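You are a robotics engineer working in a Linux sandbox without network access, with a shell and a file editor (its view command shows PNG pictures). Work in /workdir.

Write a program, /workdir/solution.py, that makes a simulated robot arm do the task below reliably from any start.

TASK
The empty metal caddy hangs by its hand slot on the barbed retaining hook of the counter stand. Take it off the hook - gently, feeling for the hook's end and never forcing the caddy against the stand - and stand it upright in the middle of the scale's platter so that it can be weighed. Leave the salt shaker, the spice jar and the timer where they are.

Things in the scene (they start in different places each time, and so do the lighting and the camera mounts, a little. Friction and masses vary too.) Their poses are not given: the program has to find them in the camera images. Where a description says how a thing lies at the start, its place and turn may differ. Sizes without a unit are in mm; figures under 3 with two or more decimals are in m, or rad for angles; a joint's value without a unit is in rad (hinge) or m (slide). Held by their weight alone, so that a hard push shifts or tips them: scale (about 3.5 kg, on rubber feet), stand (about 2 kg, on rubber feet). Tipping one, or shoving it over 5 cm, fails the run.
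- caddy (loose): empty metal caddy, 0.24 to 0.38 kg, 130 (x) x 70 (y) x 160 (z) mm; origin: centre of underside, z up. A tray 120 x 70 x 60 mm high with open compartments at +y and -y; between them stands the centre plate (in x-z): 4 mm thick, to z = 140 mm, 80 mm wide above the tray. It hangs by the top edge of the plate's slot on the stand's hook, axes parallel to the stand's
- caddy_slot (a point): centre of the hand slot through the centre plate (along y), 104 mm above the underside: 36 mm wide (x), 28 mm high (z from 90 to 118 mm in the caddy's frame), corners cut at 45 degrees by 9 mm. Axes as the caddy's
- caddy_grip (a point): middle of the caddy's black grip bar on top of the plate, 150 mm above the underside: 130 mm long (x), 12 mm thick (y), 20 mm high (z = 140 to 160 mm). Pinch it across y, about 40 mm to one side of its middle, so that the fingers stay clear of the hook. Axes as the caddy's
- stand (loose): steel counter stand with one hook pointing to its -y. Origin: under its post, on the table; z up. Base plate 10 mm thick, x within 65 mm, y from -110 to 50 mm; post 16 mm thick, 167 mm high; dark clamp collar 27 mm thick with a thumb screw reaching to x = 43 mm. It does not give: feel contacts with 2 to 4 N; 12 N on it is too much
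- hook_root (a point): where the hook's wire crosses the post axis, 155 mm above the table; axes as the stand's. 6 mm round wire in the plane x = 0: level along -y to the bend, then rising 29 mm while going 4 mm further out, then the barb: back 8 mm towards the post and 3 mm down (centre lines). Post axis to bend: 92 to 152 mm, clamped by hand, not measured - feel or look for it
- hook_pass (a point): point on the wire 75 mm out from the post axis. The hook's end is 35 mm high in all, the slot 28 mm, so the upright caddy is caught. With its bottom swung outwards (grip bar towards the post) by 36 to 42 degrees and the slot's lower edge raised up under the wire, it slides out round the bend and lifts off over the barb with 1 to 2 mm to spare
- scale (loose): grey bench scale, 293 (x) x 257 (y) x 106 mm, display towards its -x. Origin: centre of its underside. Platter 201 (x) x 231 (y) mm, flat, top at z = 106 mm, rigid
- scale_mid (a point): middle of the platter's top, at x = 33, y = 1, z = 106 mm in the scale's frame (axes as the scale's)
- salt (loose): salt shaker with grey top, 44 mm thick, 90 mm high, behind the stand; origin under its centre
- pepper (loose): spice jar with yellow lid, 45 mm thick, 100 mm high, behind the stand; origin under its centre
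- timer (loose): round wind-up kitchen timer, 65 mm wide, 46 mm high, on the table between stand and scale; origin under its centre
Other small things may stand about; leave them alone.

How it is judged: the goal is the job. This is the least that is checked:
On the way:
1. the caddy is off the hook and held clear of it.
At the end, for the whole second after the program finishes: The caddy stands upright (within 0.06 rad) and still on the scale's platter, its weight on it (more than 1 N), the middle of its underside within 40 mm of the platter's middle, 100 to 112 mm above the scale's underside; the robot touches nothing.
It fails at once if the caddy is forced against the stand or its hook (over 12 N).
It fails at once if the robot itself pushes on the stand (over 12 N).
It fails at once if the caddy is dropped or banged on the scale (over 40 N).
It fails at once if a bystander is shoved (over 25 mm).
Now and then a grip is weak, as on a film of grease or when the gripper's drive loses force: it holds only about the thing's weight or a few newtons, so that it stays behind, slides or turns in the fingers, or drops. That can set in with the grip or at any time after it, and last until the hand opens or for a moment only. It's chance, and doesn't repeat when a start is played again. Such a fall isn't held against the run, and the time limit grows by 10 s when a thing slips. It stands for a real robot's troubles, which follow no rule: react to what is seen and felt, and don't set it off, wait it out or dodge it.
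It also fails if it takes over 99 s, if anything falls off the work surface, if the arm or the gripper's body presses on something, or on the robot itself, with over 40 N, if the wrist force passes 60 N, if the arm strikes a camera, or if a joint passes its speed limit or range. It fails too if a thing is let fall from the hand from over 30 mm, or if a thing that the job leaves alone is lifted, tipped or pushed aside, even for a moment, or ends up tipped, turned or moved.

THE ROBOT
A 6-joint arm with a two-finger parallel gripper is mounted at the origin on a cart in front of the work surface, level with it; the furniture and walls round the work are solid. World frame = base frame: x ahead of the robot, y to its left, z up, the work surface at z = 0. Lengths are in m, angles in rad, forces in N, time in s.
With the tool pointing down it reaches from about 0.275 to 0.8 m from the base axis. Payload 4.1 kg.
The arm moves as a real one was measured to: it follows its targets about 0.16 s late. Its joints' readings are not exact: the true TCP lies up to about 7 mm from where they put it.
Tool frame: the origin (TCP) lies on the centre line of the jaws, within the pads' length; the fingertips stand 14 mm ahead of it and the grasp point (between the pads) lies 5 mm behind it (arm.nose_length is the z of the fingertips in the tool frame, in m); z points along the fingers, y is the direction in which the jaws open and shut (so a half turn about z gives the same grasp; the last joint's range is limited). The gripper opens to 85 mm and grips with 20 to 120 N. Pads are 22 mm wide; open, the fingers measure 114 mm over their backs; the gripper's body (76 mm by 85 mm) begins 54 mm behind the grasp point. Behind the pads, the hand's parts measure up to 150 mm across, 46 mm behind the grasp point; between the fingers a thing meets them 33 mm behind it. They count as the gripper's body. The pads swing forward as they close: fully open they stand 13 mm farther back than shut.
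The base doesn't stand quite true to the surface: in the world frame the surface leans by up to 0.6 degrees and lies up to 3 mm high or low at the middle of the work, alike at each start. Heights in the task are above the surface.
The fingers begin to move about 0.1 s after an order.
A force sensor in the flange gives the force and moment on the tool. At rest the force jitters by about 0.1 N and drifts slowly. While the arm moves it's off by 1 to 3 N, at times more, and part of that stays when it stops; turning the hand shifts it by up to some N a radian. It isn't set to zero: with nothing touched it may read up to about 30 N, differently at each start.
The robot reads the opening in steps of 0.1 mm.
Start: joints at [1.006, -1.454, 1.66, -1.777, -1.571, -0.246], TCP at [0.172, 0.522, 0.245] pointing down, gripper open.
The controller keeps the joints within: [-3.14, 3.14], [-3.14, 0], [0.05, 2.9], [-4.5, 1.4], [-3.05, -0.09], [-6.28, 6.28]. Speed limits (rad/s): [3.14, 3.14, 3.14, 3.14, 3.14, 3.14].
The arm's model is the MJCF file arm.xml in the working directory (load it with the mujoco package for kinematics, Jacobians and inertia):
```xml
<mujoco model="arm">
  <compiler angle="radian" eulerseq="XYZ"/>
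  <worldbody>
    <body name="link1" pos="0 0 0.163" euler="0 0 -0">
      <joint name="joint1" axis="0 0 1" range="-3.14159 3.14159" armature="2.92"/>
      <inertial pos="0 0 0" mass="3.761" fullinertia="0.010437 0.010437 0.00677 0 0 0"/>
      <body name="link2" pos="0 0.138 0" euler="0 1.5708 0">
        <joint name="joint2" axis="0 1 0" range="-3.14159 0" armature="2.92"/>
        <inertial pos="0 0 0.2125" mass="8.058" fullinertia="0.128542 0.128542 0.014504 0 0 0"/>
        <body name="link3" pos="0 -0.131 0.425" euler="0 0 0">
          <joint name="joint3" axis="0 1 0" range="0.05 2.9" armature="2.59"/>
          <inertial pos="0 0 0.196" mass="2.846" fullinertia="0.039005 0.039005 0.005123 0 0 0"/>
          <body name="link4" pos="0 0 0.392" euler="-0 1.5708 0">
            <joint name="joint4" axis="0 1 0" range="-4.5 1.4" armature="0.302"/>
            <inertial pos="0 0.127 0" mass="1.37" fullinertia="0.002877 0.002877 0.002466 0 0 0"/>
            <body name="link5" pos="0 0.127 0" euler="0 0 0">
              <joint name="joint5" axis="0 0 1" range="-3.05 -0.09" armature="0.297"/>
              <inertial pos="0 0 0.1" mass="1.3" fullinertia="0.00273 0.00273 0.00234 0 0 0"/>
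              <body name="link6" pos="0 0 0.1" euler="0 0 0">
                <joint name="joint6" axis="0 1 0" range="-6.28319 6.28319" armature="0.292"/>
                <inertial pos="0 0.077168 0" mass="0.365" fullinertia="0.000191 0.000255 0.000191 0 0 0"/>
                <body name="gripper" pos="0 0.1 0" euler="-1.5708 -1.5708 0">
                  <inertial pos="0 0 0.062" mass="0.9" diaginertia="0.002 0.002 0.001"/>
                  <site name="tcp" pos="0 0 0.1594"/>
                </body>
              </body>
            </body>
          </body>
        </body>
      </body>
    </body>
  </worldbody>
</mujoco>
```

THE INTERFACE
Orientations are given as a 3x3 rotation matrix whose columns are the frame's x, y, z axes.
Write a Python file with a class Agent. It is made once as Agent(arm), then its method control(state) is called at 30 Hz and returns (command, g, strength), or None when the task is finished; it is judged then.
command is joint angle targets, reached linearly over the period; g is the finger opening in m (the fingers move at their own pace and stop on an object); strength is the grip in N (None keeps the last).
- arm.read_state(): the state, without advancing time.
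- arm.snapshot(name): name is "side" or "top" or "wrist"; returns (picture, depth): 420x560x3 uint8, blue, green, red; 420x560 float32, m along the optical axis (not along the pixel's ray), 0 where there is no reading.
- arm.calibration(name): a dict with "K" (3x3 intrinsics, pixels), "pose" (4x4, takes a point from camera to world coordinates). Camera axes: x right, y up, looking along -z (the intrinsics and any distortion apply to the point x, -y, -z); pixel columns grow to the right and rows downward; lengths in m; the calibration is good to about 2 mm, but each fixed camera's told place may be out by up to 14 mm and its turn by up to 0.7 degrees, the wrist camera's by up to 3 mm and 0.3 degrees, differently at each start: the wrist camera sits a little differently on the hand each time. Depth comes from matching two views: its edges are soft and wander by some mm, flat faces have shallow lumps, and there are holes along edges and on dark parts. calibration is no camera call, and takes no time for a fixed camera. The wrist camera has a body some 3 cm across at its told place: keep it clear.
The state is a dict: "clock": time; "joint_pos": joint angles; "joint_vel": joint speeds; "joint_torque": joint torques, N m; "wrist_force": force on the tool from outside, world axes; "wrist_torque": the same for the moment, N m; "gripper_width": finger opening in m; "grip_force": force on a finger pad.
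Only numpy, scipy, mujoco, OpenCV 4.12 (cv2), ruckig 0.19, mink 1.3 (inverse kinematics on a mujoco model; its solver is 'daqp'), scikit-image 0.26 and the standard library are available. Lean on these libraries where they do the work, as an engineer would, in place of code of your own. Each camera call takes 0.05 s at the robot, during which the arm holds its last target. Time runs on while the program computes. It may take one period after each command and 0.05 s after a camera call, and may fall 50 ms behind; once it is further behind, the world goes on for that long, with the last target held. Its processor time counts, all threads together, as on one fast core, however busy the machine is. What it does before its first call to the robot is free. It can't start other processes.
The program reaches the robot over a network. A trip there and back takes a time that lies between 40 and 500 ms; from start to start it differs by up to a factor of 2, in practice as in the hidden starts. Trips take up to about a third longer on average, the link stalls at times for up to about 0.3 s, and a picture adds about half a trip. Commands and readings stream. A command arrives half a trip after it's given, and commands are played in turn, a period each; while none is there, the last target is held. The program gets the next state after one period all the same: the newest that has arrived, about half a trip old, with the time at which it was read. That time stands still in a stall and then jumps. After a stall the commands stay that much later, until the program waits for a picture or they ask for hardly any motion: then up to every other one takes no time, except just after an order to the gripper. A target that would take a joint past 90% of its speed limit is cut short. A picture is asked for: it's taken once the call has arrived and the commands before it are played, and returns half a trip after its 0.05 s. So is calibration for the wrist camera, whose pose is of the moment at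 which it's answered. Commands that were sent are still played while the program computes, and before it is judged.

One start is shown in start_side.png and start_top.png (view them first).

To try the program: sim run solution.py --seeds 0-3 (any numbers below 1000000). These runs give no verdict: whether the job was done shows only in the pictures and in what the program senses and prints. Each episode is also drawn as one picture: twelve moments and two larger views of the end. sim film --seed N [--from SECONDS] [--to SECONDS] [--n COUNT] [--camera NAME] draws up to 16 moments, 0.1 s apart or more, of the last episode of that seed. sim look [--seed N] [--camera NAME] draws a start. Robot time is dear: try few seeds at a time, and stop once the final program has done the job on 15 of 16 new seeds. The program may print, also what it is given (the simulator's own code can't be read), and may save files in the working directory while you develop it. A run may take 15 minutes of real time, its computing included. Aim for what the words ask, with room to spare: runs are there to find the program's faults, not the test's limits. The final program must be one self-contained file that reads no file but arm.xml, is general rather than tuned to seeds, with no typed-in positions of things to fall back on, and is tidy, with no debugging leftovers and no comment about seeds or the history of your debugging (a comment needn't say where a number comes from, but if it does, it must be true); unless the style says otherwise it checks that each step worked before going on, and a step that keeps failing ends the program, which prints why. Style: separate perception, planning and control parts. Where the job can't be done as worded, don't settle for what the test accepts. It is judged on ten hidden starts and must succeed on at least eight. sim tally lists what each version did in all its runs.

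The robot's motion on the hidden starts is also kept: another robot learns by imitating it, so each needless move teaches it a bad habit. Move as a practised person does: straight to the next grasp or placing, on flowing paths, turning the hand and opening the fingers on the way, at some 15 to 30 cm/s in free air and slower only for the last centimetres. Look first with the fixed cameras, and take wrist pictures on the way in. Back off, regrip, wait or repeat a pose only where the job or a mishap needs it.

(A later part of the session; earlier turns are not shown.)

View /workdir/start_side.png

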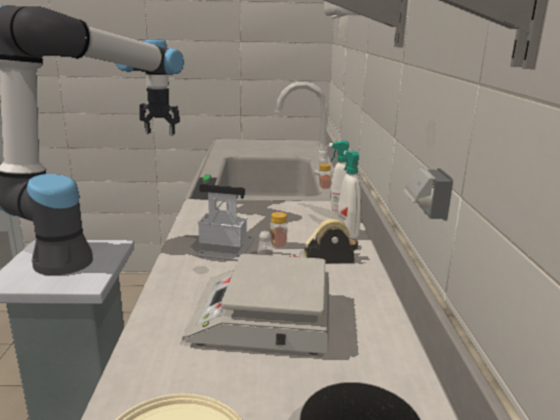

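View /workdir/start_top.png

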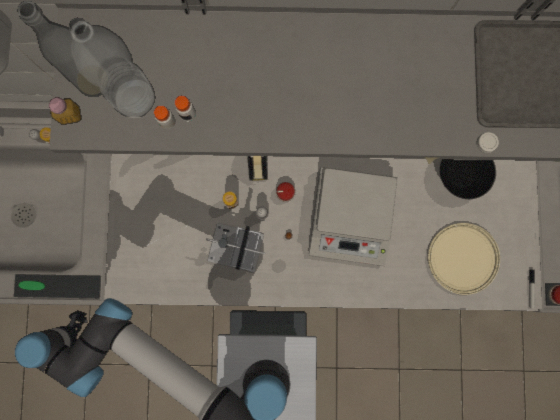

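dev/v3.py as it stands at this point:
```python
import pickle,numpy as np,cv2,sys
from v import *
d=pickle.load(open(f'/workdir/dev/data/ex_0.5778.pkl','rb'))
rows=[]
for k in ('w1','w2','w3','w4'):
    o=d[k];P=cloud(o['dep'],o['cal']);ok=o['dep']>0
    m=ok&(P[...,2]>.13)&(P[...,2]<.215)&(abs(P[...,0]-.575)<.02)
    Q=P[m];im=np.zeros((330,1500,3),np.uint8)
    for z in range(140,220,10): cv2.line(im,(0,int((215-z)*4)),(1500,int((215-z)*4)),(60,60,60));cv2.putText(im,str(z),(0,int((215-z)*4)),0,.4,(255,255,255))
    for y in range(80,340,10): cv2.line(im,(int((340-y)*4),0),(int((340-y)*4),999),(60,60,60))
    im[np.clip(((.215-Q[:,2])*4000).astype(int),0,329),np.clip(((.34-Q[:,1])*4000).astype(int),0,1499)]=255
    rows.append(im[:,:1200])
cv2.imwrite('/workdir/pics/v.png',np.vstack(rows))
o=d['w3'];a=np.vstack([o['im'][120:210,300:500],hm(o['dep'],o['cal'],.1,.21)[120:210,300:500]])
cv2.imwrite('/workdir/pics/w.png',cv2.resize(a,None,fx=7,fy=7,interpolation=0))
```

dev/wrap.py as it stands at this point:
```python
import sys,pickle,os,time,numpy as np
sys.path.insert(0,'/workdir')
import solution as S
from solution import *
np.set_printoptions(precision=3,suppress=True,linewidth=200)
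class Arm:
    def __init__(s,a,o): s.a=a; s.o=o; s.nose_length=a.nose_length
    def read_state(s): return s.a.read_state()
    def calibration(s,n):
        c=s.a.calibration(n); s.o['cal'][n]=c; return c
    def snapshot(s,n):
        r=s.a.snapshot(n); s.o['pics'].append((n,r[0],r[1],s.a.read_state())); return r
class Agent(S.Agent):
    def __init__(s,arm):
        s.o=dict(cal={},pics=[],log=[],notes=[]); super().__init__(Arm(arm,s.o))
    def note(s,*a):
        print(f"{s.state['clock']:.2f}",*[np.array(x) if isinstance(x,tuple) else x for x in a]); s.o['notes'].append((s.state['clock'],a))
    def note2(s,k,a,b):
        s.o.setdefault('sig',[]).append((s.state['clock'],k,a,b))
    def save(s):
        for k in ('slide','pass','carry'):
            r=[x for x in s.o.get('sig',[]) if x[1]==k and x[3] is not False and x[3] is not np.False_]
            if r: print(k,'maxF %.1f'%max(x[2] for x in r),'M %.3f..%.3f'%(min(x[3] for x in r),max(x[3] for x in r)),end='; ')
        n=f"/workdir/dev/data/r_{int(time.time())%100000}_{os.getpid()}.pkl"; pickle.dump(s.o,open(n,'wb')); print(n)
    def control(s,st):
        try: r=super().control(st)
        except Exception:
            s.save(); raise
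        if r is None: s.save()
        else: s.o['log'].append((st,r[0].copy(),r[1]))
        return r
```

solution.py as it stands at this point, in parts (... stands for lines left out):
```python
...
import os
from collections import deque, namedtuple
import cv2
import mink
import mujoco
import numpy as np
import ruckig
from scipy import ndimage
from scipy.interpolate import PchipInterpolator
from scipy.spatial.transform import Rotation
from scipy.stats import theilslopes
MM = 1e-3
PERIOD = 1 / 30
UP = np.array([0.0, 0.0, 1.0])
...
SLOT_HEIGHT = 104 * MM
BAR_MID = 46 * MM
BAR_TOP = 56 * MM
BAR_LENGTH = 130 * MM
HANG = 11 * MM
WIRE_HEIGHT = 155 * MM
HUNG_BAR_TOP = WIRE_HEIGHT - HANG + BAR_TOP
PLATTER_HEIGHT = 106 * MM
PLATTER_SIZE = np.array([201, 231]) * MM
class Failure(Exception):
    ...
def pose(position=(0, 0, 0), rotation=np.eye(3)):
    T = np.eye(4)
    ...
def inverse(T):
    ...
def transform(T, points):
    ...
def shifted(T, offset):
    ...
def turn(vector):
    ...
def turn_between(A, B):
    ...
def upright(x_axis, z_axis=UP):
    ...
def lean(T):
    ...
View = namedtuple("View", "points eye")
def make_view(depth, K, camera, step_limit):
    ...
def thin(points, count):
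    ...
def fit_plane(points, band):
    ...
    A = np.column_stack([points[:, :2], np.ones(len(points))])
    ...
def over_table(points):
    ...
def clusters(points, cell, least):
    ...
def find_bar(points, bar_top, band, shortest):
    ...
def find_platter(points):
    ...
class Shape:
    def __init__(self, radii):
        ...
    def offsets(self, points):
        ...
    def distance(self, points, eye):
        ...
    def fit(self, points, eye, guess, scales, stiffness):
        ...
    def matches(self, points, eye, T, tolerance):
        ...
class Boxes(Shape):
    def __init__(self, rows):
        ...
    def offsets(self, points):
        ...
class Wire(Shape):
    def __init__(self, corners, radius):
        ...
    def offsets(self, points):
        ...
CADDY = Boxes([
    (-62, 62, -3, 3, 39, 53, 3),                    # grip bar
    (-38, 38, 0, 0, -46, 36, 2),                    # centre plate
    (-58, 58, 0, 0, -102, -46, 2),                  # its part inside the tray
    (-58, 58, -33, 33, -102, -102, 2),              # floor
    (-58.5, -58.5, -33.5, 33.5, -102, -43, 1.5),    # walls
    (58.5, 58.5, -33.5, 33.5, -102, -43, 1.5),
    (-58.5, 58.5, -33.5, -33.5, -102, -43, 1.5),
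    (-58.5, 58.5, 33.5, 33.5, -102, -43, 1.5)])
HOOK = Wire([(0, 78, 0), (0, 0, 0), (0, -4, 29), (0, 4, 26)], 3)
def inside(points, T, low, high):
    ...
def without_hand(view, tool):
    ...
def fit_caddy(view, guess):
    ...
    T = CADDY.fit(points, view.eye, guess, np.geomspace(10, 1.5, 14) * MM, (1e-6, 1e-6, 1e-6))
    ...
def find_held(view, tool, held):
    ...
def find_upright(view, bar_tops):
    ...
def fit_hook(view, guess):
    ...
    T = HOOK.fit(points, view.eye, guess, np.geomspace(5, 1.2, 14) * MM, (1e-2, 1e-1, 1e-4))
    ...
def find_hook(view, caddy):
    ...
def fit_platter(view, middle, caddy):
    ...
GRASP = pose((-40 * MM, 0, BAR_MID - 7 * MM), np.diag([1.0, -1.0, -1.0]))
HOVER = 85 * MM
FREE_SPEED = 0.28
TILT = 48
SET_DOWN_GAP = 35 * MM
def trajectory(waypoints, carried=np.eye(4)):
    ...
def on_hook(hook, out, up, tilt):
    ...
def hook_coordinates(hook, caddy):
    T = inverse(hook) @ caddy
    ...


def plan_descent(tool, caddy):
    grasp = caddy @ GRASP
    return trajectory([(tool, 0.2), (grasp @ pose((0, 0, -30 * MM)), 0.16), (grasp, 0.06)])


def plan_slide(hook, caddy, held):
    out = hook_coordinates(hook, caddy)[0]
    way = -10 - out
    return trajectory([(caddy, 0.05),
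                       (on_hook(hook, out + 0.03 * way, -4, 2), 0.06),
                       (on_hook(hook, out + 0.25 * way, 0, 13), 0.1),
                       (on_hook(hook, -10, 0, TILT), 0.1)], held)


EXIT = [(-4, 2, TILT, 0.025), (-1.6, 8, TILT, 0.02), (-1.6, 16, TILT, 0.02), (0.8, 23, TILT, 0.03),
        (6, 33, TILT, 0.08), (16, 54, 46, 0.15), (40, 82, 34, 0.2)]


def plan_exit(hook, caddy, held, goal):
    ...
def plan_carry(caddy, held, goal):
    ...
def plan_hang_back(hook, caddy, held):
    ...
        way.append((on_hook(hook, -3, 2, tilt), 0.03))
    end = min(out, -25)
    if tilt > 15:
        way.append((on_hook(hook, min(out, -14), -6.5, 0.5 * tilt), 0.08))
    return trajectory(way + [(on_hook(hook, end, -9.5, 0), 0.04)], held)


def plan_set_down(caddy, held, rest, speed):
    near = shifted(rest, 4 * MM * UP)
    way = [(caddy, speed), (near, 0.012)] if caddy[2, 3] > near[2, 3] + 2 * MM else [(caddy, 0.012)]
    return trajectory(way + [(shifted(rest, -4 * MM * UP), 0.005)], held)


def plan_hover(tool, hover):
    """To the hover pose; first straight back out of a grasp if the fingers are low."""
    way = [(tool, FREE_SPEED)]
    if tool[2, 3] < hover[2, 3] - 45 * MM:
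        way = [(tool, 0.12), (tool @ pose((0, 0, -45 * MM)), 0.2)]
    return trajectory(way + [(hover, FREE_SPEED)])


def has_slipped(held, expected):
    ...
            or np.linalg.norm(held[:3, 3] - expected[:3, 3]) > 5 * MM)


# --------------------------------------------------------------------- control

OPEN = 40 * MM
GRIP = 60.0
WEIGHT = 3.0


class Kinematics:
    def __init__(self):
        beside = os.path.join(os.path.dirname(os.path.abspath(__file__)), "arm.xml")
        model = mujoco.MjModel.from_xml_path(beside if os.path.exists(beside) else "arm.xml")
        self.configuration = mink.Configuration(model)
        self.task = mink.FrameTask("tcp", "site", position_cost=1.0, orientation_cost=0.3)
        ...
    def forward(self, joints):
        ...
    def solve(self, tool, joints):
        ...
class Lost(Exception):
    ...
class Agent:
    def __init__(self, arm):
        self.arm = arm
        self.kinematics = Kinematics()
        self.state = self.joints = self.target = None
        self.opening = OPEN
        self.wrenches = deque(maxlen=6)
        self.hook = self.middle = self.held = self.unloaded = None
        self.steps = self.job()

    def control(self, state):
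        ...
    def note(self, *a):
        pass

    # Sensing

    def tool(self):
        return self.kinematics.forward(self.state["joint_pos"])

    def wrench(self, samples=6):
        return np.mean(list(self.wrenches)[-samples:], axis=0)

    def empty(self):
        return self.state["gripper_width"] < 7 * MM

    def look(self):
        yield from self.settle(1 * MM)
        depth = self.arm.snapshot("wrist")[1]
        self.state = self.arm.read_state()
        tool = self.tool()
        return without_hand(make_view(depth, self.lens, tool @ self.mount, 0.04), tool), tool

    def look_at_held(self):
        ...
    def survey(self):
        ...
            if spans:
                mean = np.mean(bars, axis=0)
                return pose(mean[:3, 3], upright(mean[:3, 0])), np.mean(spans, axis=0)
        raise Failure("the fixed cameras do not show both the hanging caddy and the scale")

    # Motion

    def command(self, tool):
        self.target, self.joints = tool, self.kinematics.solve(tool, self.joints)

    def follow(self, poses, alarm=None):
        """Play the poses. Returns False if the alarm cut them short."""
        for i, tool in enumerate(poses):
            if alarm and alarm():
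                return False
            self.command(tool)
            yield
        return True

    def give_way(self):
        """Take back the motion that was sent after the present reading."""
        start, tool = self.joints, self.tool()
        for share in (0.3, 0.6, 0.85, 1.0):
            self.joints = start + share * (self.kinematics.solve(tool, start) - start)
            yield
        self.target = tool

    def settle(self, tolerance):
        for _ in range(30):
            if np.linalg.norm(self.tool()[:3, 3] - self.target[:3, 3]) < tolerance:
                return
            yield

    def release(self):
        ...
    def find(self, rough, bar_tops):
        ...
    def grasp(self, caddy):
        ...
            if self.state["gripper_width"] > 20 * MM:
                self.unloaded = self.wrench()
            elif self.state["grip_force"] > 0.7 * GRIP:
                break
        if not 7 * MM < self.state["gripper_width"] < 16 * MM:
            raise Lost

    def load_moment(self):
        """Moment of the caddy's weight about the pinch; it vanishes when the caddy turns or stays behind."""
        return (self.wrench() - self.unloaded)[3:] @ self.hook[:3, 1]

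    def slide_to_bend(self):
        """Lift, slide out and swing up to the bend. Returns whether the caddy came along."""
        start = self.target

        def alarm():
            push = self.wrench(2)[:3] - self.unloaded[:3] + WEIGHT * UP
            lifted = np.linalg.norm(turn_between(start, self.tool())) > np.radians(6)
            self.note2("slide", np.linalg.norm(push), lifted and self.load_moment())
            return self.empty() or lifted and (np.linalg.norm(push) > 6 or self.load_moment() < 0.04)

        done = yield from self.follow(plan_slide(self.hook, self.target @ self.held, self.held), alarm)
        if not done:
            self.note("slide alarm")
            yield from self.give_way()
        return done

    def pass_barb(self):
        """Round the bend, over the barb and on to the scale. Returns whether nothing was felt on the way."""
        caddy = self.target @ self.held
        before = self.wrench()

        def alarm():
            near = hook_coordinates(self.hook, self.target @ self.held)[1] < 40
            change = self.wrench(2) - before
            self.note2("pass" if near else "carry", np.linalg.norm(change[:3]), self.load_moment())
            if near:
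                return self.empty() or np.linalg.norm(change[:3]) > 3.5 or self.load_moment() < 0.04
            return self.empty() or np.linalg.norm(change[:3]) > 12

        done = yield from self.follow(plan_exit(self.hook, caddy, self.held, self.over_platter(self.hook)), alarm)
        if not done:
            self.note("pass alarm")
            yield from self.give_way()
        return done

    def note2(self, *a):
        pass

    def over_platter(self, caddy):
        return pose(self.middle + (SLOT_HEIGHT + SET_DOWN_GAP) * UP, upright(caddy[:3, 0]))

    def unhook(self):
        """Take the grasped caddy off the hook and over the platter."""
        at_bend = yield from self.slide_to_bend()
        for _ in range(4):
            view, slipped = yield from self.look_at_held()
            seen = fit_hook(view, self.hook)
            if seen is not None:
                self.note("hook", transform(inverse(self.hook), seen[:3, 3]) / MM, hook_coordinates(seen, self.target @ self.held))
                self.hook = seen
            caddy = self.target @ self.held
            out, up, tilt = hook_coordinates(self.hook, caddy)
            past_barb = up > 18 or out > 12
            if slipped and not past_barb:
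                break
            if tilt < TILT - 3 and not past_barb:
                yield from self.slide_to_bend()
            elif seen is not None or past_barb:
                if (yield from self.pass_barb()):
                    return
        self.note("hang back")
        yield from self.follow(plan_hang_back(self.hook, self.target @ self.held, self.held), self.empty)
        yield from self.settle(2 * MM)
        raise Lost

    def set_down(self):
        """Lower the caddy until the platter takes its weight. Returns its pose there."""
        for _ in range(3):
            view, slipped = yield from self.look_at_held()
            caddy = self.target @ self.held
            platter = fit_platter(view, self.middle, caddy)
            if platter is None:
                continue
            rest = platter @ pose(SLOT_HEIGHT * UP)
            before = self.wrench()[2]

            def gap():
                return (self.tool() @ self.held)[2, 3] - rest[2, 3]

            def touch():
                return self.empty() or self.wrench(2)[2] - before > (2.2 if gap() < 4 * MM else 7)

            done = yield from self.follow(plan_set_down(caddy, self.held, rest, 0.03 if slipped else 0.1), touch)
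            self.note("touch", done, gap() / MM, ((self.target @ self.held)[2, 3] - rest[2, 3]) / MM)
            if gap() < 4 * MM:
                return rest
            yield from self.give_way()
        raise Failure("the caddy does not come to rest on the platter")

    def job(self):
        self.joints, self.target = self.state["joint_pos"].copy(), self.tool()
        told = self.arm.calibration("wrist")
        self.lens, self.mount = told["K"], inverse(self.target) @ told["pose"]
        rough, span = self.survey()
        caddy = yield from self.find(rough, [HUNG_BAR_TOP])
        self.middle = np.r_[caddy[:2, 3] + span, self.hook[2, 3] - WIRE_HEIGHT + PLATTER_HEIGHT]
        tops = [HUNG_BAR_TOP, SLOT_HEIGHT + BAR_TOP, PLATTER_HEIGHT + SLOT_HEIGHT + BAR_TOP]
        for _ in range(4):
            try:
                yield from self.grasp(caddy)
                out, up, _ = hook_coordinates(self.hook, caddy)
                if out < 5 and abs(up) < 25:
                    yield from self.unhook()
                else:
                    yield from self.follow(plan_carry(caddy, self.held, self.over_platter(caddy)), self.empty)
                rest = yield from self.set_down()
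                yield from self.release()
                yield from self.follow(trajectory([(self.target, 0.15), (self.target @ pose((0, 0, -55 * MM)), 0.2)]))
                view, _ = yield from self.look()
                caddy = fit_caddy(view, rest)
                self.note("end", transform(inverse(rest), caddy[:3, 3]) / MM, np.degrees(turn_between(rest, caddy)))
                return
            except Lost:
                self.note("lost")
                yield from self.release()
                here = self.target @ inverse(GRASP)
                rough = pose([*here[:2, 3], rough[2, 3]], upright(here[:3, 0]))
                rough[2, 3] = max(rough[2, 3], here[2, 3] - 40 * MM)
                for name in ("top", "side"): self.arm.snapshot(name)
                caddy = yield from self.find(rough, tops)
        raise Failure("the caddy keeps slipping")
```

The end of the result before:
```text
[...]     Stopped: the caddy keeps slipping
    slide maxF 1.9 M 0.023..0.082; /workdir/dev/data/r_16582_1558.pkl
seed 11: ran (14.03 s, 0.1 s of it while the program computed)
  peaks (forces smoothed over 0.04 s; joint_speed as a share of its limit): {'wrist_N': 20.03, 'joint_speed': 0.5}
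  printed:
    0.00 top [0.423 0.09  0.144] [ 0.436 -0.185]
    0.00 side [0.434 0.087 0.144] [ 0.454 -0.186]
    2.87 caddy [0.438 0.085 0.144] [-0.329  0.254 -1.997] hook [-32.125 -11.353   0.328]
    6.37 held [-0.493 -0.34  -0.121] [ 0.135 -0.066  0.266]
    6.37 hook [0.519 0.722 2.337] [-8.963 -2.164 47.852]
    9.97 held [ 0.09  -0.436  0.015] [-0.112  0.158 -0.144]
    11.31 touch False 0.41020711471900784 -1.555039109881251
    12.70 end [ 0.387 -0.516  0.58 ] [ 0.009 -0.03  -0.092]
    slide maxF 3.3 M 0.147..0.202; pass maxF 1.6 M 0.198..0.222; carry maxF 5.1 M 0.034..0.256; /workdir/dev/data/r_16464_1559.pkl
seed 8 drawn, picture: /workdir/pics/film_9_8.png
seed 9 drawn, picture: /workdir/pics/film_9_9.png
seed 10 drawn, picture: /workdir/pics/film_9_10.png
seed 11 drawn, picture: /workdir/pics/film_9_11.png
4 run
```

```bash
cd /workdir/dev; cat > sig.py <<'E'
import sys,pickle; sys.path.insert(0,'/workdir')
from solution import *
K=Kinematics(); rows=[]
for f in sys.argv[1:]:
    d=pickle.load(open(f,'rb')); L=[l for l in d['log'] if 3<l[0]['clock']<15]
    t=np.array([l[0]['clock'] for l in L]);T=np.array([K.forward(l[0]['joint_pos']) for l in L])
    F=np.array([l[0]['wrist_force'] for l in L]);M=np.array([l[0]['wrist_torque'] for l in L]);w=np.array([l[0]['gripper_width'] for l in L])
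    i0=np.argmax(w<.02); y=np.cross([0,0,1],T[i0,:3,0]); F-=F[i0-6:i0].mean(0);M-=M[i0-6:i0].mean(0)
    im=np.full((260,1500,3),255,np.uint8)
    for k in range(-5,6): cv2.line(im,(0,130-k*20),(1500,130-k*20),(220,220,220) if k else (120,120,120))
    for k in range(3,15): cv2.putText(im,str(k),((k-3)*125,255),0,.4,(0,0,0))
    for v,c in ((F[:,2]*10,(255,0,0)),(F@y*10,(0,170,0)),(M@y*400,(0,0,255)),(np.degrees(np.arccos(-T[:,2,2]))*2,(0,0,0)),(w*2000,(200,0,200))):
        cv2.polylines(im,[np.c_[(t-3)*125,130-v].astype(np.int32)],False,c,1,cv2.LINE_AA)
    rows.append(im); print(f,F[:,2].max(),t[F[:,2].argmax()])
cv2.imwrite('/workdir/pics/v.png',np.vstack(rows))
E
python sig.py data/r_16469_1553.pkl data/r_16467_1555.pkl data/r_16582_1558.pkl data/r_16464_1559.pkl
```

View /workdir/pics/v.png

View /workdir/pics/film_9_11.png

```text
data/r_16469_1553.pkl 16.020877855967463 12.6417
data/r_16467_1555.pkl 13.853030775589676 12.5667
data/r_16582_1558.pkl 1.9348916643521807 3.4083
data/r_16464_1559.pkl 20.88806542432411 11.475
```

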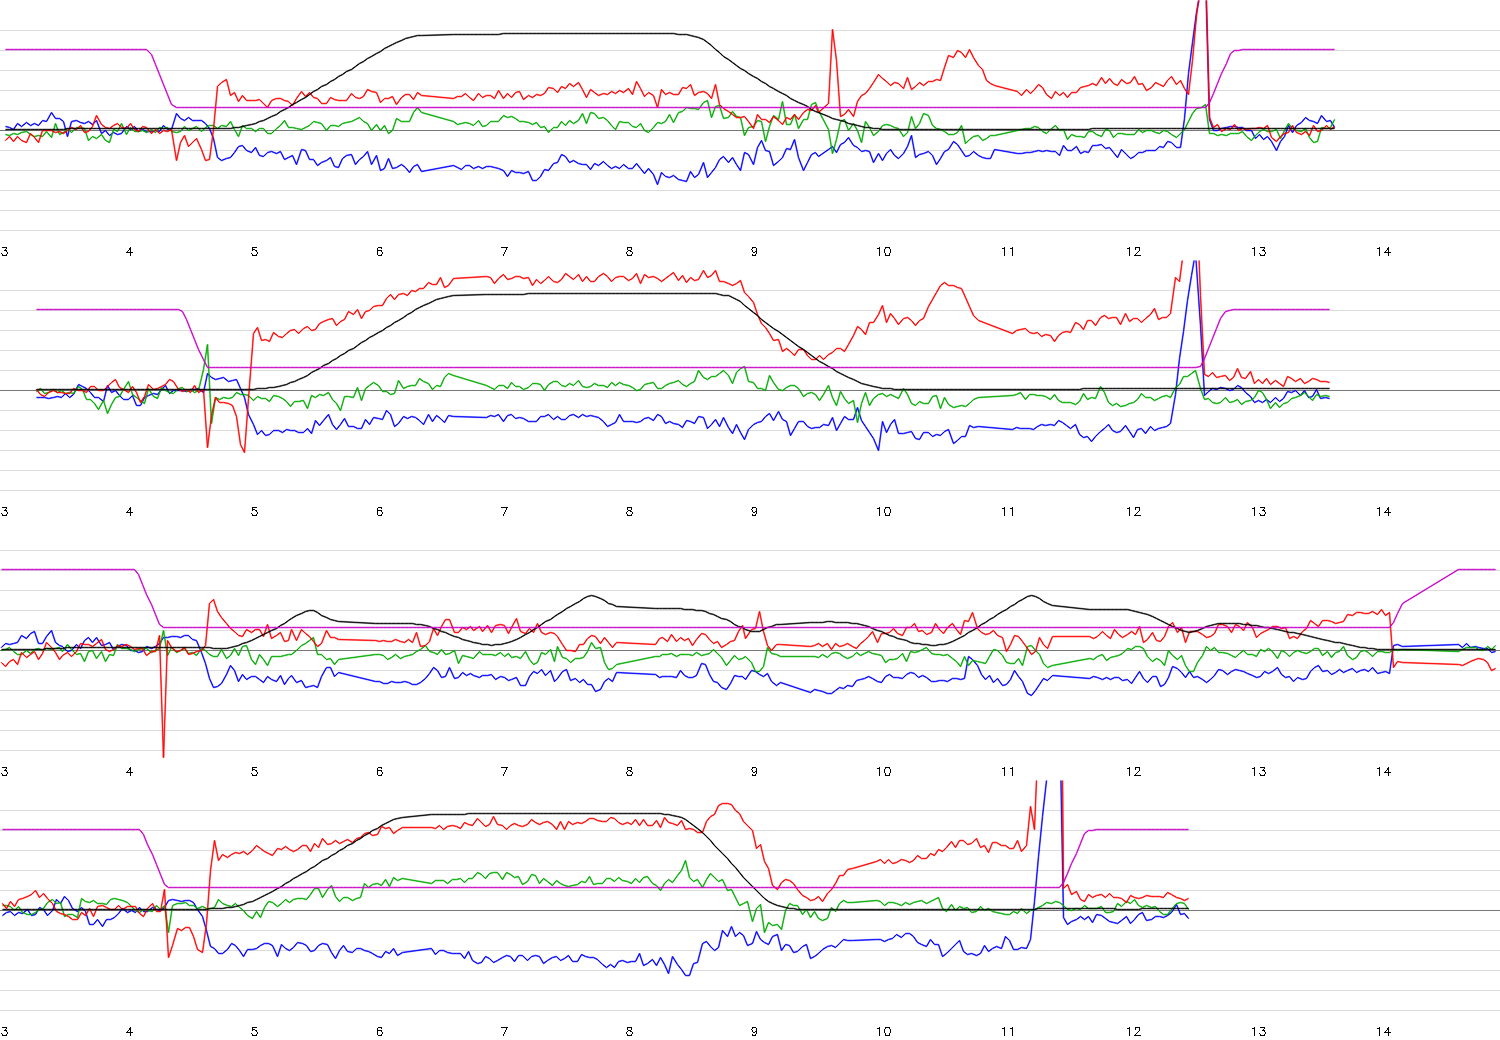

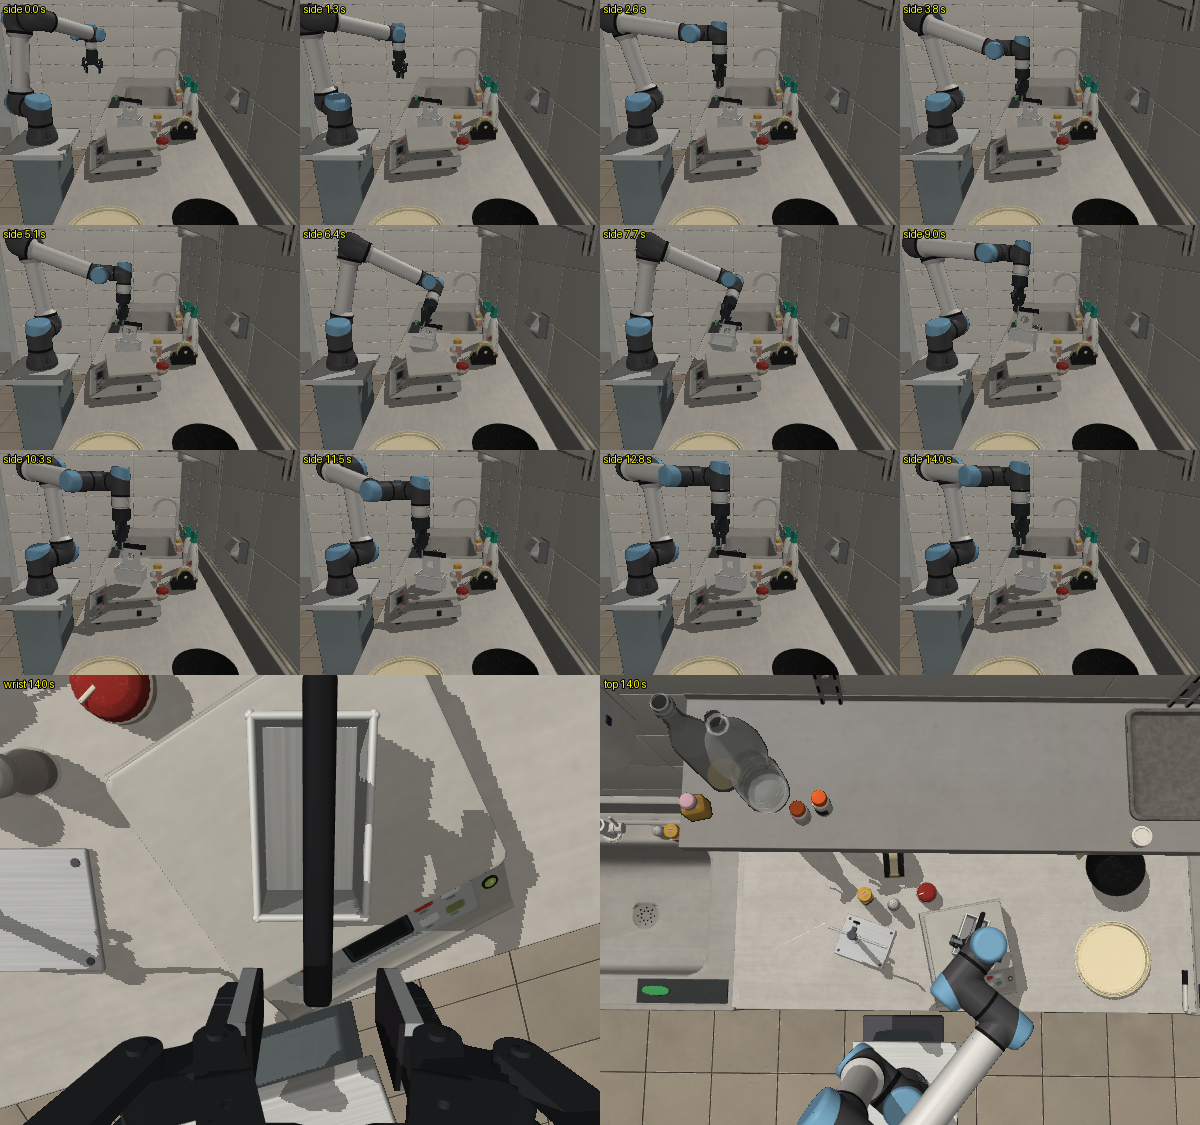

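```bash
cd /workdir/dev; cat > sig2.py <<'E'
import sys,pickle; sys.path.insert(0,'/workdir')
from solution import *
K=Kinematics(); rows=[]
for f in sys.argv[1:]:
    d=pickle.load(open(f,'rb')); L=[l for l in d['log'] if 3<l[0]['clock']<15]
    t=np.array([l[0]['clock'] for l in L]);k=np.r_[True,np.diff(t)>0];L=[l for l,a in zip(L,k) if a];t=t[k]
    T=np.array([K.forward(l[0]['joint_pos']) for l in L])
    F=np.array([l[0]['wrist_force'] for l in L]);M=np.array([l[0]['wrist_torque'] for l in L]);w=np.array([l[0]['gripper_width'] for l in L])
    My=-np.einsum('ij,ij->i',M,T[:,:3,1]); i0=np.argmax(w<.02); F-=F[i0-6:i0].mean(0);My-=My[i0-6:i0].mean(0)
    P=T[:,:3,3]-.05*T[:,:3,2]; A=np.gradient(np.gradient(P,t,axis=0),t,axis=0); ax=np.einsum('ij,ij->i',A,T[:,:3,0]); c=-T[:,2,2]
    m=(t>t[i0]+.7)&(t<11); co=np.linalg.lstsq(np.c_[c,ax][m],My[m],rcond=None)[0];print(co,np.std(np.c_[c,ax][m]@co-My[m]))
    im=np.full((260,1500,3),255,np.uint8)
    for k in range(-5,6): cv2.line(im,(0,130-k*20),(1500,130-k*20),(220,220,220) if k else (120,120,120))
    for k in range(3,15): cv2.putText(im,str(k),((k-3)*125,255),0,.4,(0,0,0))
    for v,c in ((F[:,2]*10,(255,0,0)),((My-co[1]*ax)/c*400,(0,170,0)),(My*400,(0,0,255)),(np.degrees(np.arccos(c))*2,(0,0,0))):
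        cv2.polylines(im,[np.c_[(t-3)*125,130-v].astype(np.int32)],False,c,1,cv2.LINE_AA)
    rows.append(im)
cv2.imwrite('/workdir/pics/v.png',np.vstack(rows))
E
python sig2.py data/r_16469_1553.pkl data/r_16467_1555.pkl data/r_16582_1558.pkl data/r_16464_1559.pkl
```

View /workdir/pics/v.png

```text
[0.09002516 0.28889241] 0.014171618024244425
[0.1603143  0.28941099] 0.02789798014023013
[0.15241953 0.43713178] 0.04563444187785614
[0.10716957 0.2205166 ] 0.028918047601839303
```

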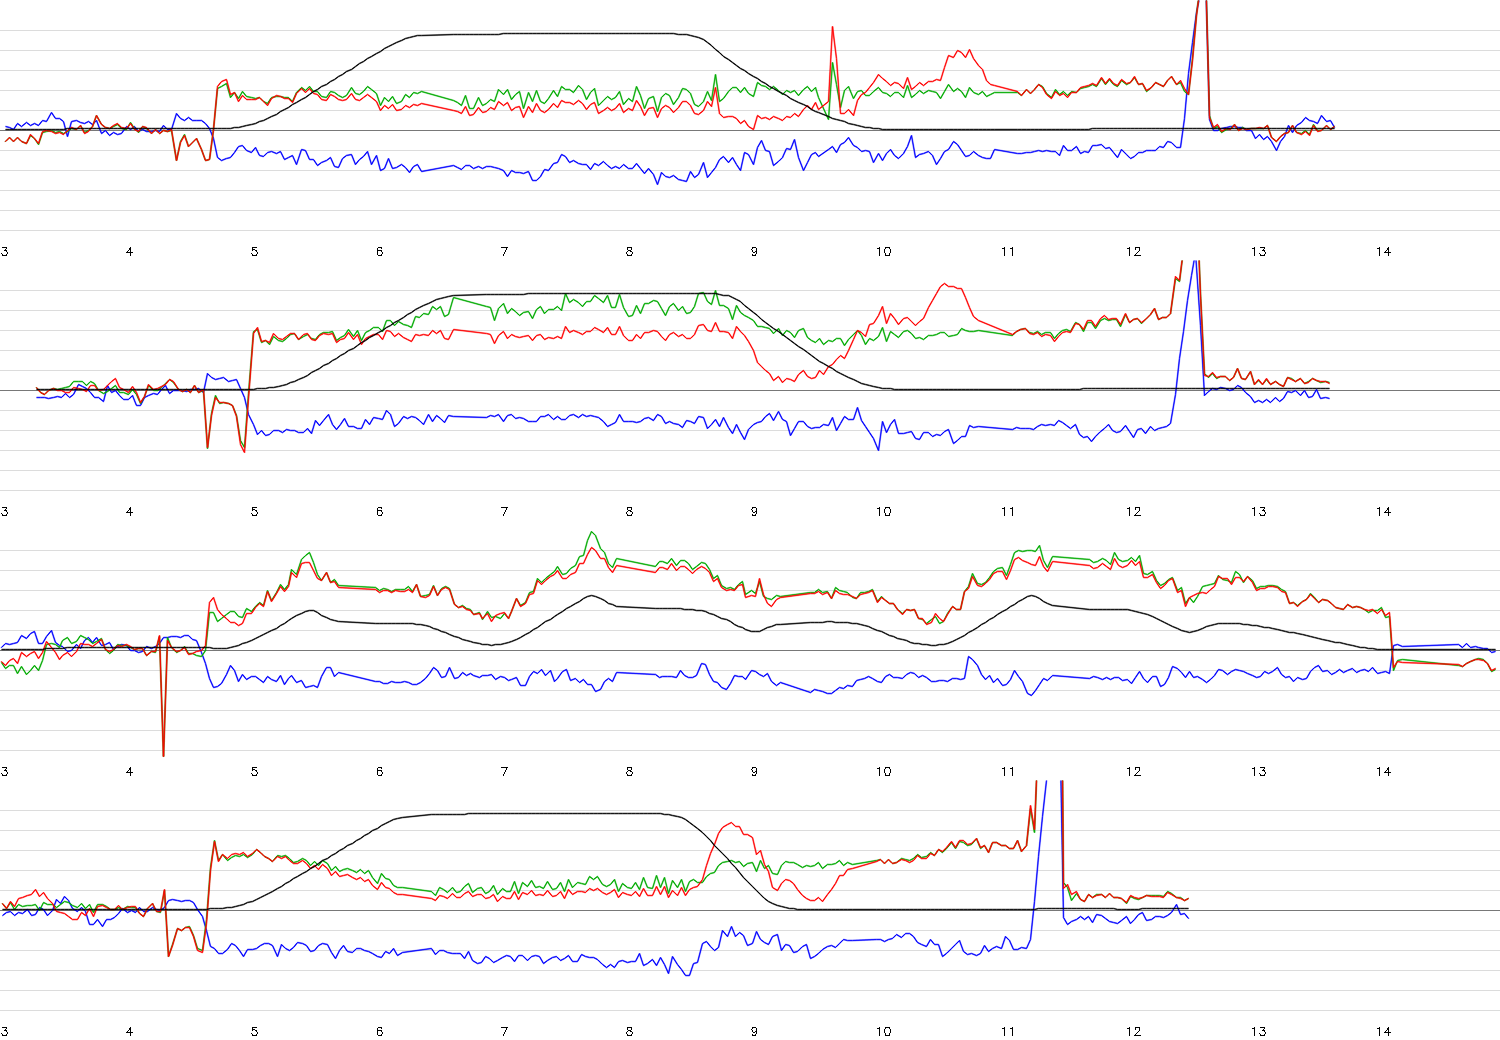

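```bash
cd /workdir; python - <<'E'
s=open('solution.py').read()
a=s.index("def plan_slide"); b=s.index("EXIT = [")
s=s[:a]+'''def plan_slide(hook, caddy, held):
    """Lift the slot's middle onto the wire, then slide out to just short of the bend while swinging up."""
    out, _, tilt = hook_coordinates(hook, caddy)
    span = PAUSE - out
    lift = [(on_hook(hook, out + 0.03 * span, -4, 2), 0.06), (on_hook(hook, out + 0.25 * span, 0, 13), 0.1)]
    return trajectory([(caddy, 0.05)] + (lift if tilt < 4 else []) + [(on_hook(hook, PAUSE, 0, TILT), 0.1)], held)


'''+s[b:]
s=s.replace("TILT = 48\n","TILT = 48\nPAUSE = -10\n")
a=s.index("def plan_set_down"); b=s.index("def plan_hover")
s=s[:a]+'''def plan_set_down(caddy, held, rest, speed):
    steps = [(shifted(rest, gap * MM * UP), v) for gap, v in ((5, 0.02), (1.5, 0.003), (-4, 0.003))]
    return trajectory([(caddy, speed)] + [s for s in steps if s[0][2, 3] < caddy[2, 3] - MM], held)


'''+s[b:]
a=s.index("    def follow"); b=s.index("    def settle")
s=s[:a]+'''    def follow(self, poses, alarm=lambda: None):
        """Play the poses. Returns None, or the alarm (TOUCH or SLIP) that cut them short."""
        step = np.zeros(6)
        for tool in poses:
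            reason = alarm()
            if reason:
                self.note("alarm", reason)
                yield from self.give_way() if reason == TOUCH else self.brake(step)
                return reason
            before = self.joints
            self.target, self.joints = tool, self.kinematics.solve(tool, self.joints)
            step = self.joints - before
            yield
        return None

    def brake(self, step):
        for share in np.linspace(1, 0, 7)[1:-1]:
            self.joints = self.joints + share * step
            yield
        self.target = self.kinematics.forward(self.joints)

    def give_way(self):
        """Take back the motion that was sent after the present reading."""
        start, reading = self.joints, self.state["joint_pos"]
        for share in (0.3, 0.6, 0.85, 1.0):
            self.joints = start + share * (reading - start)
            yield
        self.target = self.kinematics.forward(self.joints)

'''+s[b:]
a=s.index("    def command"); b=s.index("    def follow"); s=s[:a]+s[b:]
s=s.replace("WEIGHT = 3.0\n",'WEIGHT = 3.0\nTOUCH, SLIP = "touch", "slip"\n')
s=s.replace("deque(maxlen=6)","deque(maxlen=10)")
s=s.replace('''    def wrench(self, samples=6):
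        return np.mean(list(self.wrenches)[-samples:], axis=0)
''','''    def wrench(self, samples=6, age=0):
        return np.mean(list(self.wrenches)[::-1][age:age + samples], axis=0)
''')
s=s.replace('''    def look(self):''','''    def dropped(self):
        return SLIP if self.empty() else None

    def look(self):''')
s=s.replace(", self.empty)",", self.dropped)")
a=s.index("    def load_moment"); b=s.index("    def note2")
s=s[:a]+'''    def slide_to_bend(self):
        start, across = self.target, self.hook[:3, 1]
        fresh = lean(start @ self.held) < np.radians(4)

        def alarm():
            swung = np.degrees(np.linalg.norm(turn_between(start, self.tool())))
            push = np.linalg.norm(self.wrench(2)[:3] - self.unloaded[:3] + WEIGHT * UP)
            load = (self.wrench(4) - self.unloaded)[3:] @ across
            jolt = abs((self.wrench(3) - self.wrench(5, age=4))[3:] @ across)
            if fresh and 4 < swung < 7: self.note2("lift", push, load)
            if swung > 9: self.note2("slide", push, jolt)
            if swung > 2 and push > 6:
                return TOUCH
            if fresh and 4 < swung < 7 and load < 0.03 or swung > 9 and jolt > 0.08:
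                return SLIP
            return self.dropped()

        return (yield from self.follow(plan_slide(self.hook, start @ self.held, self.held), alarm))

    def pass_barb(self):
        """Round the bend, over the barb and on to the scale."""
        start, before = self.clock(), None

        def alarm():
            nonlocal before
            if self.clock() < start + 0.2:
                before = self.wrench()
            change = self.wrench(2) - before
            push, twist = np.linalg.norm(change[:3]), abs(change[3:] @ self.hook[:3, 1])
            near = hook_coordinates(self.hook, self.tool() @ self.held)[1] < 22 and lean(self.target) < np.radians(140)
            self.note2("pass" if near else "carry", push, twist)
            if push > (3.5 if near else 12) or near and twist > 0.07:
                return TOUCH
            return self.dropped()

        goal = self.over_platter(self.hook)
        return (yield from self.follow(plan_exit(self.hook, self.target @ self.held, self.held, goal), alarm))

    def clock(self):
        return self.state["clock"]

'''+s[b:]
s=s.replace("at_bend = yield from self.slide_to_bend()","yield from self.slide_to_bend()")
s=s.replace("if (yield from self.pass_barb()):","if not (yield from self.pass_barb()):")
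s=s.replace('''                return self.empty() or self.wrench(2)[2] - before > (2.2 if gap() < 4 * MM else 7)''','''                return TOUCH if self.wrench(2)[2] - before > (2.2 if gap() < 3 * MM else 7) else self.dropped()''')
s=s.replace('''                return rest
            yield from self.give_way()
''','''                return rest
''')
open('solution.py','w').write(s)
E
sed -i "s/('slide','pass','carry')/('lift','slide','pass','carry')/" dev/wrap.py
cd dev; python - <<'E'
import sys,pickle,time; sys.path.insert(0,'/workdir')
from solution import *
np.set_printoptions(precision=3,suppress=True,linewidth=200)
d=pickle.load(open('data/r_16469_1553.pkl','rb'));c=d['cal']['side']
p=over_table(make_view(d['pics'][1][2],c['K'],c['pose'],.03).points)
for lo in (.18,.175,.17):
  for c in clusters(p[(p[:,2]>lo)&(p[:,2]<.212)],.008,5):
        if c[:,0].mean()<.7: print(lo,len(c),c.mean(0),np.ptp(c,axis=0))
E
cd ..; sim run dev/wrap.py --seeds 12-17
```

```text
0.18 193 [0.536 0.199 0.189] [0.117 0.057 0.018]
0.175 228 [0.537 0.199 0.188] [0.117 0.057 0.022]
0.17 261 [0.537 0.199 0.186] [0.117 0.057 0.028]
seed 12: ran (15.65 s, 0.17 s of it while the program computed)
  peaks (forces smoothed over 0.04 s; joint_speed as a share of its limit): {'wrist_N': 4.7, 'joint_speed': 0.34}
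  printed:
    0.00 top [0.455 0.162 0.144] [ 0.588 -0.252]
    0.00 side [0.44  0.147 0.144] [ 0.572 -0.264]
    2.98 caddy [0.455 0.145 0.148] [ 0.167 -1.016 -1.952] hook [-50.709 -11.343  -0.188]
    6.62 held [-0.168  0.401 -0.339] [0.304 0.078 0.074]
    6.62 hook [0.737 2.059 0.253] [-7.959 -0.777 47.695]
    10.88 held [ 0.155 -0.293 -0.033] [-0.351  0.113 -0.171]
    12.50 alarm touch
    12.63 touch touch 0.28283197179962416 0.346775144445699
    14.29 end [-0.382  0.413  0.258] [-0.037  0.019  0.319]
    lift maxF 1.2 M 0.087..0.090; slide maxF 2.2 M 0.000..0.030; pass maxF 1.3 M 0.000..0.016; carry maxF 3.1 M 0.001..0.139; /workdir/dev/data/r_16796_1701.pkl
seed 13: ran (15.77 s, 0.11 s of it while the program computed)
  peaks (forces smoothed over 0.04 s; joint_speed as a share of its limit): {'wrist_N': 4.82, 'joint_speed': 0.28}
  printed:
    0.00 top [0.54  0.268 0.144] [ 0.532 -0.384]
    0.00 side False [ 0.514 -0.4  ]
    2.71 caddy [0.528 0.254 0.148] [-0.373  0.033 -0.26 ] hook [-33.858 -11.35    0.365]
    6.20 held [-0.2   -0.931 -0.213] [ 0.312 -0.011  0.265]
    6.20 hook [0.267 2.584 2.21 ] [-6.636 -1.659 47.677]
    11.39 held [-0.135 -0.488 -0.06 ] [-0.213 -0.066 -0.052]
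    12.90 alarm touch
    13.03 touch touch 0.42091592752588336 0.5086822617492159
    14.43 end [-0.067  0.016  0.622] [-0.131 -0.01   0.152]
    lift maxF 1.4 M 0.113..0.115; slide maxF 3.8 M 0.001..0.021; pass maxF 1.6 M 0.001..0.036; carry maxF 4.9 M 0.001..0.066; /workdir/dev/data/r_16798_1703.pkl
seed 14: ran (31.36 s, 0.33 s of it while the program computed)
  peaks (forces smoothed over 0.04 s; joint_speed as a share of its limit): {'wrist_N': 3.54, 'joint_speed': 0.28}
  printed:
    0.00 top [0.57  0.252 0.144] [ 0.618 -0.208]
    0.00 side [0.562 0.237 0.144] [ 0.619 -0.221]
    2.88 caddy [0.574 0.232 0.148] [-0.025 -0.577 -2.501] hook [-69.115 -11.292   0.01 ]
    6.47 held [-3.187 -0.68  -3.88 ] [ 0.221  3.741 -0.005]
    6.47 hook [0.723 1.263 1.72 ] [-5.39  -3.811 47.778]
    6.47 hang back
    9.16 lost
    11.07 caddy [0.578 0.189 0.148] [-0.072 -0.265  0.097] hook [-24.547 -12.939   0.065]
    14.57 held [-3.323 -0.686 -5.518] [ 0.107  5.05  -0.057]
    14.57 hook [ 0.002  0.537 -0.296] [-4.907 -2.885 47.871]
    14.57 hang back
    17.28 lost
    19.19 caddy [0.578 0.19  0.148] [-0.055 -0.395  0.049] hook [-24.439 -12.72    0.033]
    22.64 held [ 0.185 -0.567 -0.292] [ 0.273 -0.098  0.231]
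    22.64 hook [ 0.097 -0.214  0.075] [-9.618  0.154 47.712]
    26.84 held [ 0.08  -0.167 -0.016] [-0.246  0.065 -0.147]
    28.38 alarm touch
    28.51 touch touch 0.4445558904436764 0.5197168008887476
    29.96 end [-0.447  0.406  0.427] [-0.01  -0.039 -0.078]
    lift maxF 1.3 M 0.040..0.072; slide maxF 1.9 M 0.003..0.028; pass maxF 1.0 M 0.000..0.017; carry maxF 2.3 M 0.000..0.124; /workdir/dev/data/r_16852_1707.pkl
seed 15: ran (15.38 s, 0.06 s of it while the program computed)
  peaks (forces smoothed over 0.04 s; joint_speed as a share of its limit): {'wrist_N': 4.58, 'joint_speed': 0.32}
  printed:
    0.00 top [0.428 0.294 0.144] [ 0.477 -0.383]
    0.00 side [0.422 0.296 0.144] [ 0.48  -0.388]
    2.30 caddy [0.432 0.285 0.148] [ 0.262 -0.901  1.159] hook [-64.598 -11.197  -0.25 ]
    5.82 held [ 0.451  2.368 -0.263] [-0.01  -0.022 -0.234]
    5.82 hook [ 1.028  1.078 -1.326] [-10.312  -0.61   48.011]
    10.98 held [-0.013 -0.339 -0.078] [-0.118  0.161 -0.041]
    12.52 alarm touch
    12.65 touch touch 0.2949351416198509 0.3383231000211595
    14.05 end [-0.775 -0.112  0.499] [ 0.022 -0.075 -0.096]
    lift maxF 0.9 M 0.109..0.116; slide maxF 2.1 M 0.000..0.020; pass maxF 1.3 M 0.000..0.014; carry maxF 2.4 M 0.000..0.117; /workdir/dev/data/r_16814_1709.pkl
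seed 16: ran (15.68 s, 0.12 s of it while the program computed)
  peaks (forces smoothed over 0.04 s; joint_speed as a share of its limit): {'wrist_N': 4.05, 'joint_speed': 0.29}
  printed:
    0.00 top [0.527 0.197 0.144] [ 0.555 -0.289]
    0.00 side [0.536 0.201 0.144] [ 0.566 -0.286]
    2.98 caddy [0.536 0.207 0.149] [ 0.057 -1.274 -0.584] hook [-68.961 -11.247  -0.063]
    6.65 held [ 0.067  0.508 -0.254] [0.148 0.094 0.079]
    6.65 hook [0.743 2.014 0.102] [-8.136 -0.65  47.851]
    11.05 held [-0.081 -0.258 -0.094] [-0.198  0.1   -0.112]
    12.68 alarm touch
    12.82 touch touch 0.15335593121257318 0.19548778696487634
    14.32 end [-0.44  -0.45   0.326] [ 0.107  0.019 -0.03 ]
    lift maxF 1.5 M 0.091..0.103; slide maxF 1.9 M 0.000..0.032; pass maxF 1.0 M 0.000..0.028; carry maxF 2.5 M 0.000..0.189; /workdir/dev/data/r_16845_1739.pkl
seed 17: ran (15.85 s, 0.12 s of it while the program computed)
  peaks (forces smoothed over 0.04 s; joint_speed as a share of its limit): {'wrist_N': 4.56, 'joint_speed': 0.33}
  printed:
    0.00 top [0.465 0.175 0.144] [ 0.567 -0.353]
    0.00 side False [ 0.573 -0.371]
    2.99 caddy [0.482 0.158 0.148] [-0.244 -0.773  0.046] hook [-39.935 -11.506   0.238]
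    6.62 held [ 0.107  0.476 -0.169] [0.172 0.003 0.08 ]
    6.62 hook [0.919 2.138 0.241] [-8.056 -0.705 47.813]
    11.30 held [ 0.01  -0.276 -0.073] [-0.348  0.055 -0.045]
    12.81 alarm touch
    12.93 touch touch 0.5380928009725561 0.6001678351266193
    14.49 end [-0.553  0.096  0.419] [-0.006  0.    -0.195]
    lift maxF 1.8 M 0.096..0.110; slide maxF 2.0 M 0.002..0.077; pass maxF 1.1 M 0.001..0.029; carry maxF 2.9 M 0.000..0.286; /workdir/dev/data/r_16845_1742.pkl
seed 12 drawn, picture: /workdir/pics/film_15_12.png
seed 13 drawn, picture: /workdir/pics/film_15_13.png
seed 14 drawn, picture: /workdir/pics/film_15_14.png
seed 15 drawn, picture: /workdir/pics/film_15_15.png
seed 16 drawn, picture: /workdir/pics/film_15_16.png
seed 17 drawn, picture: /workdir/pics/film_15_17.png
6 run
```

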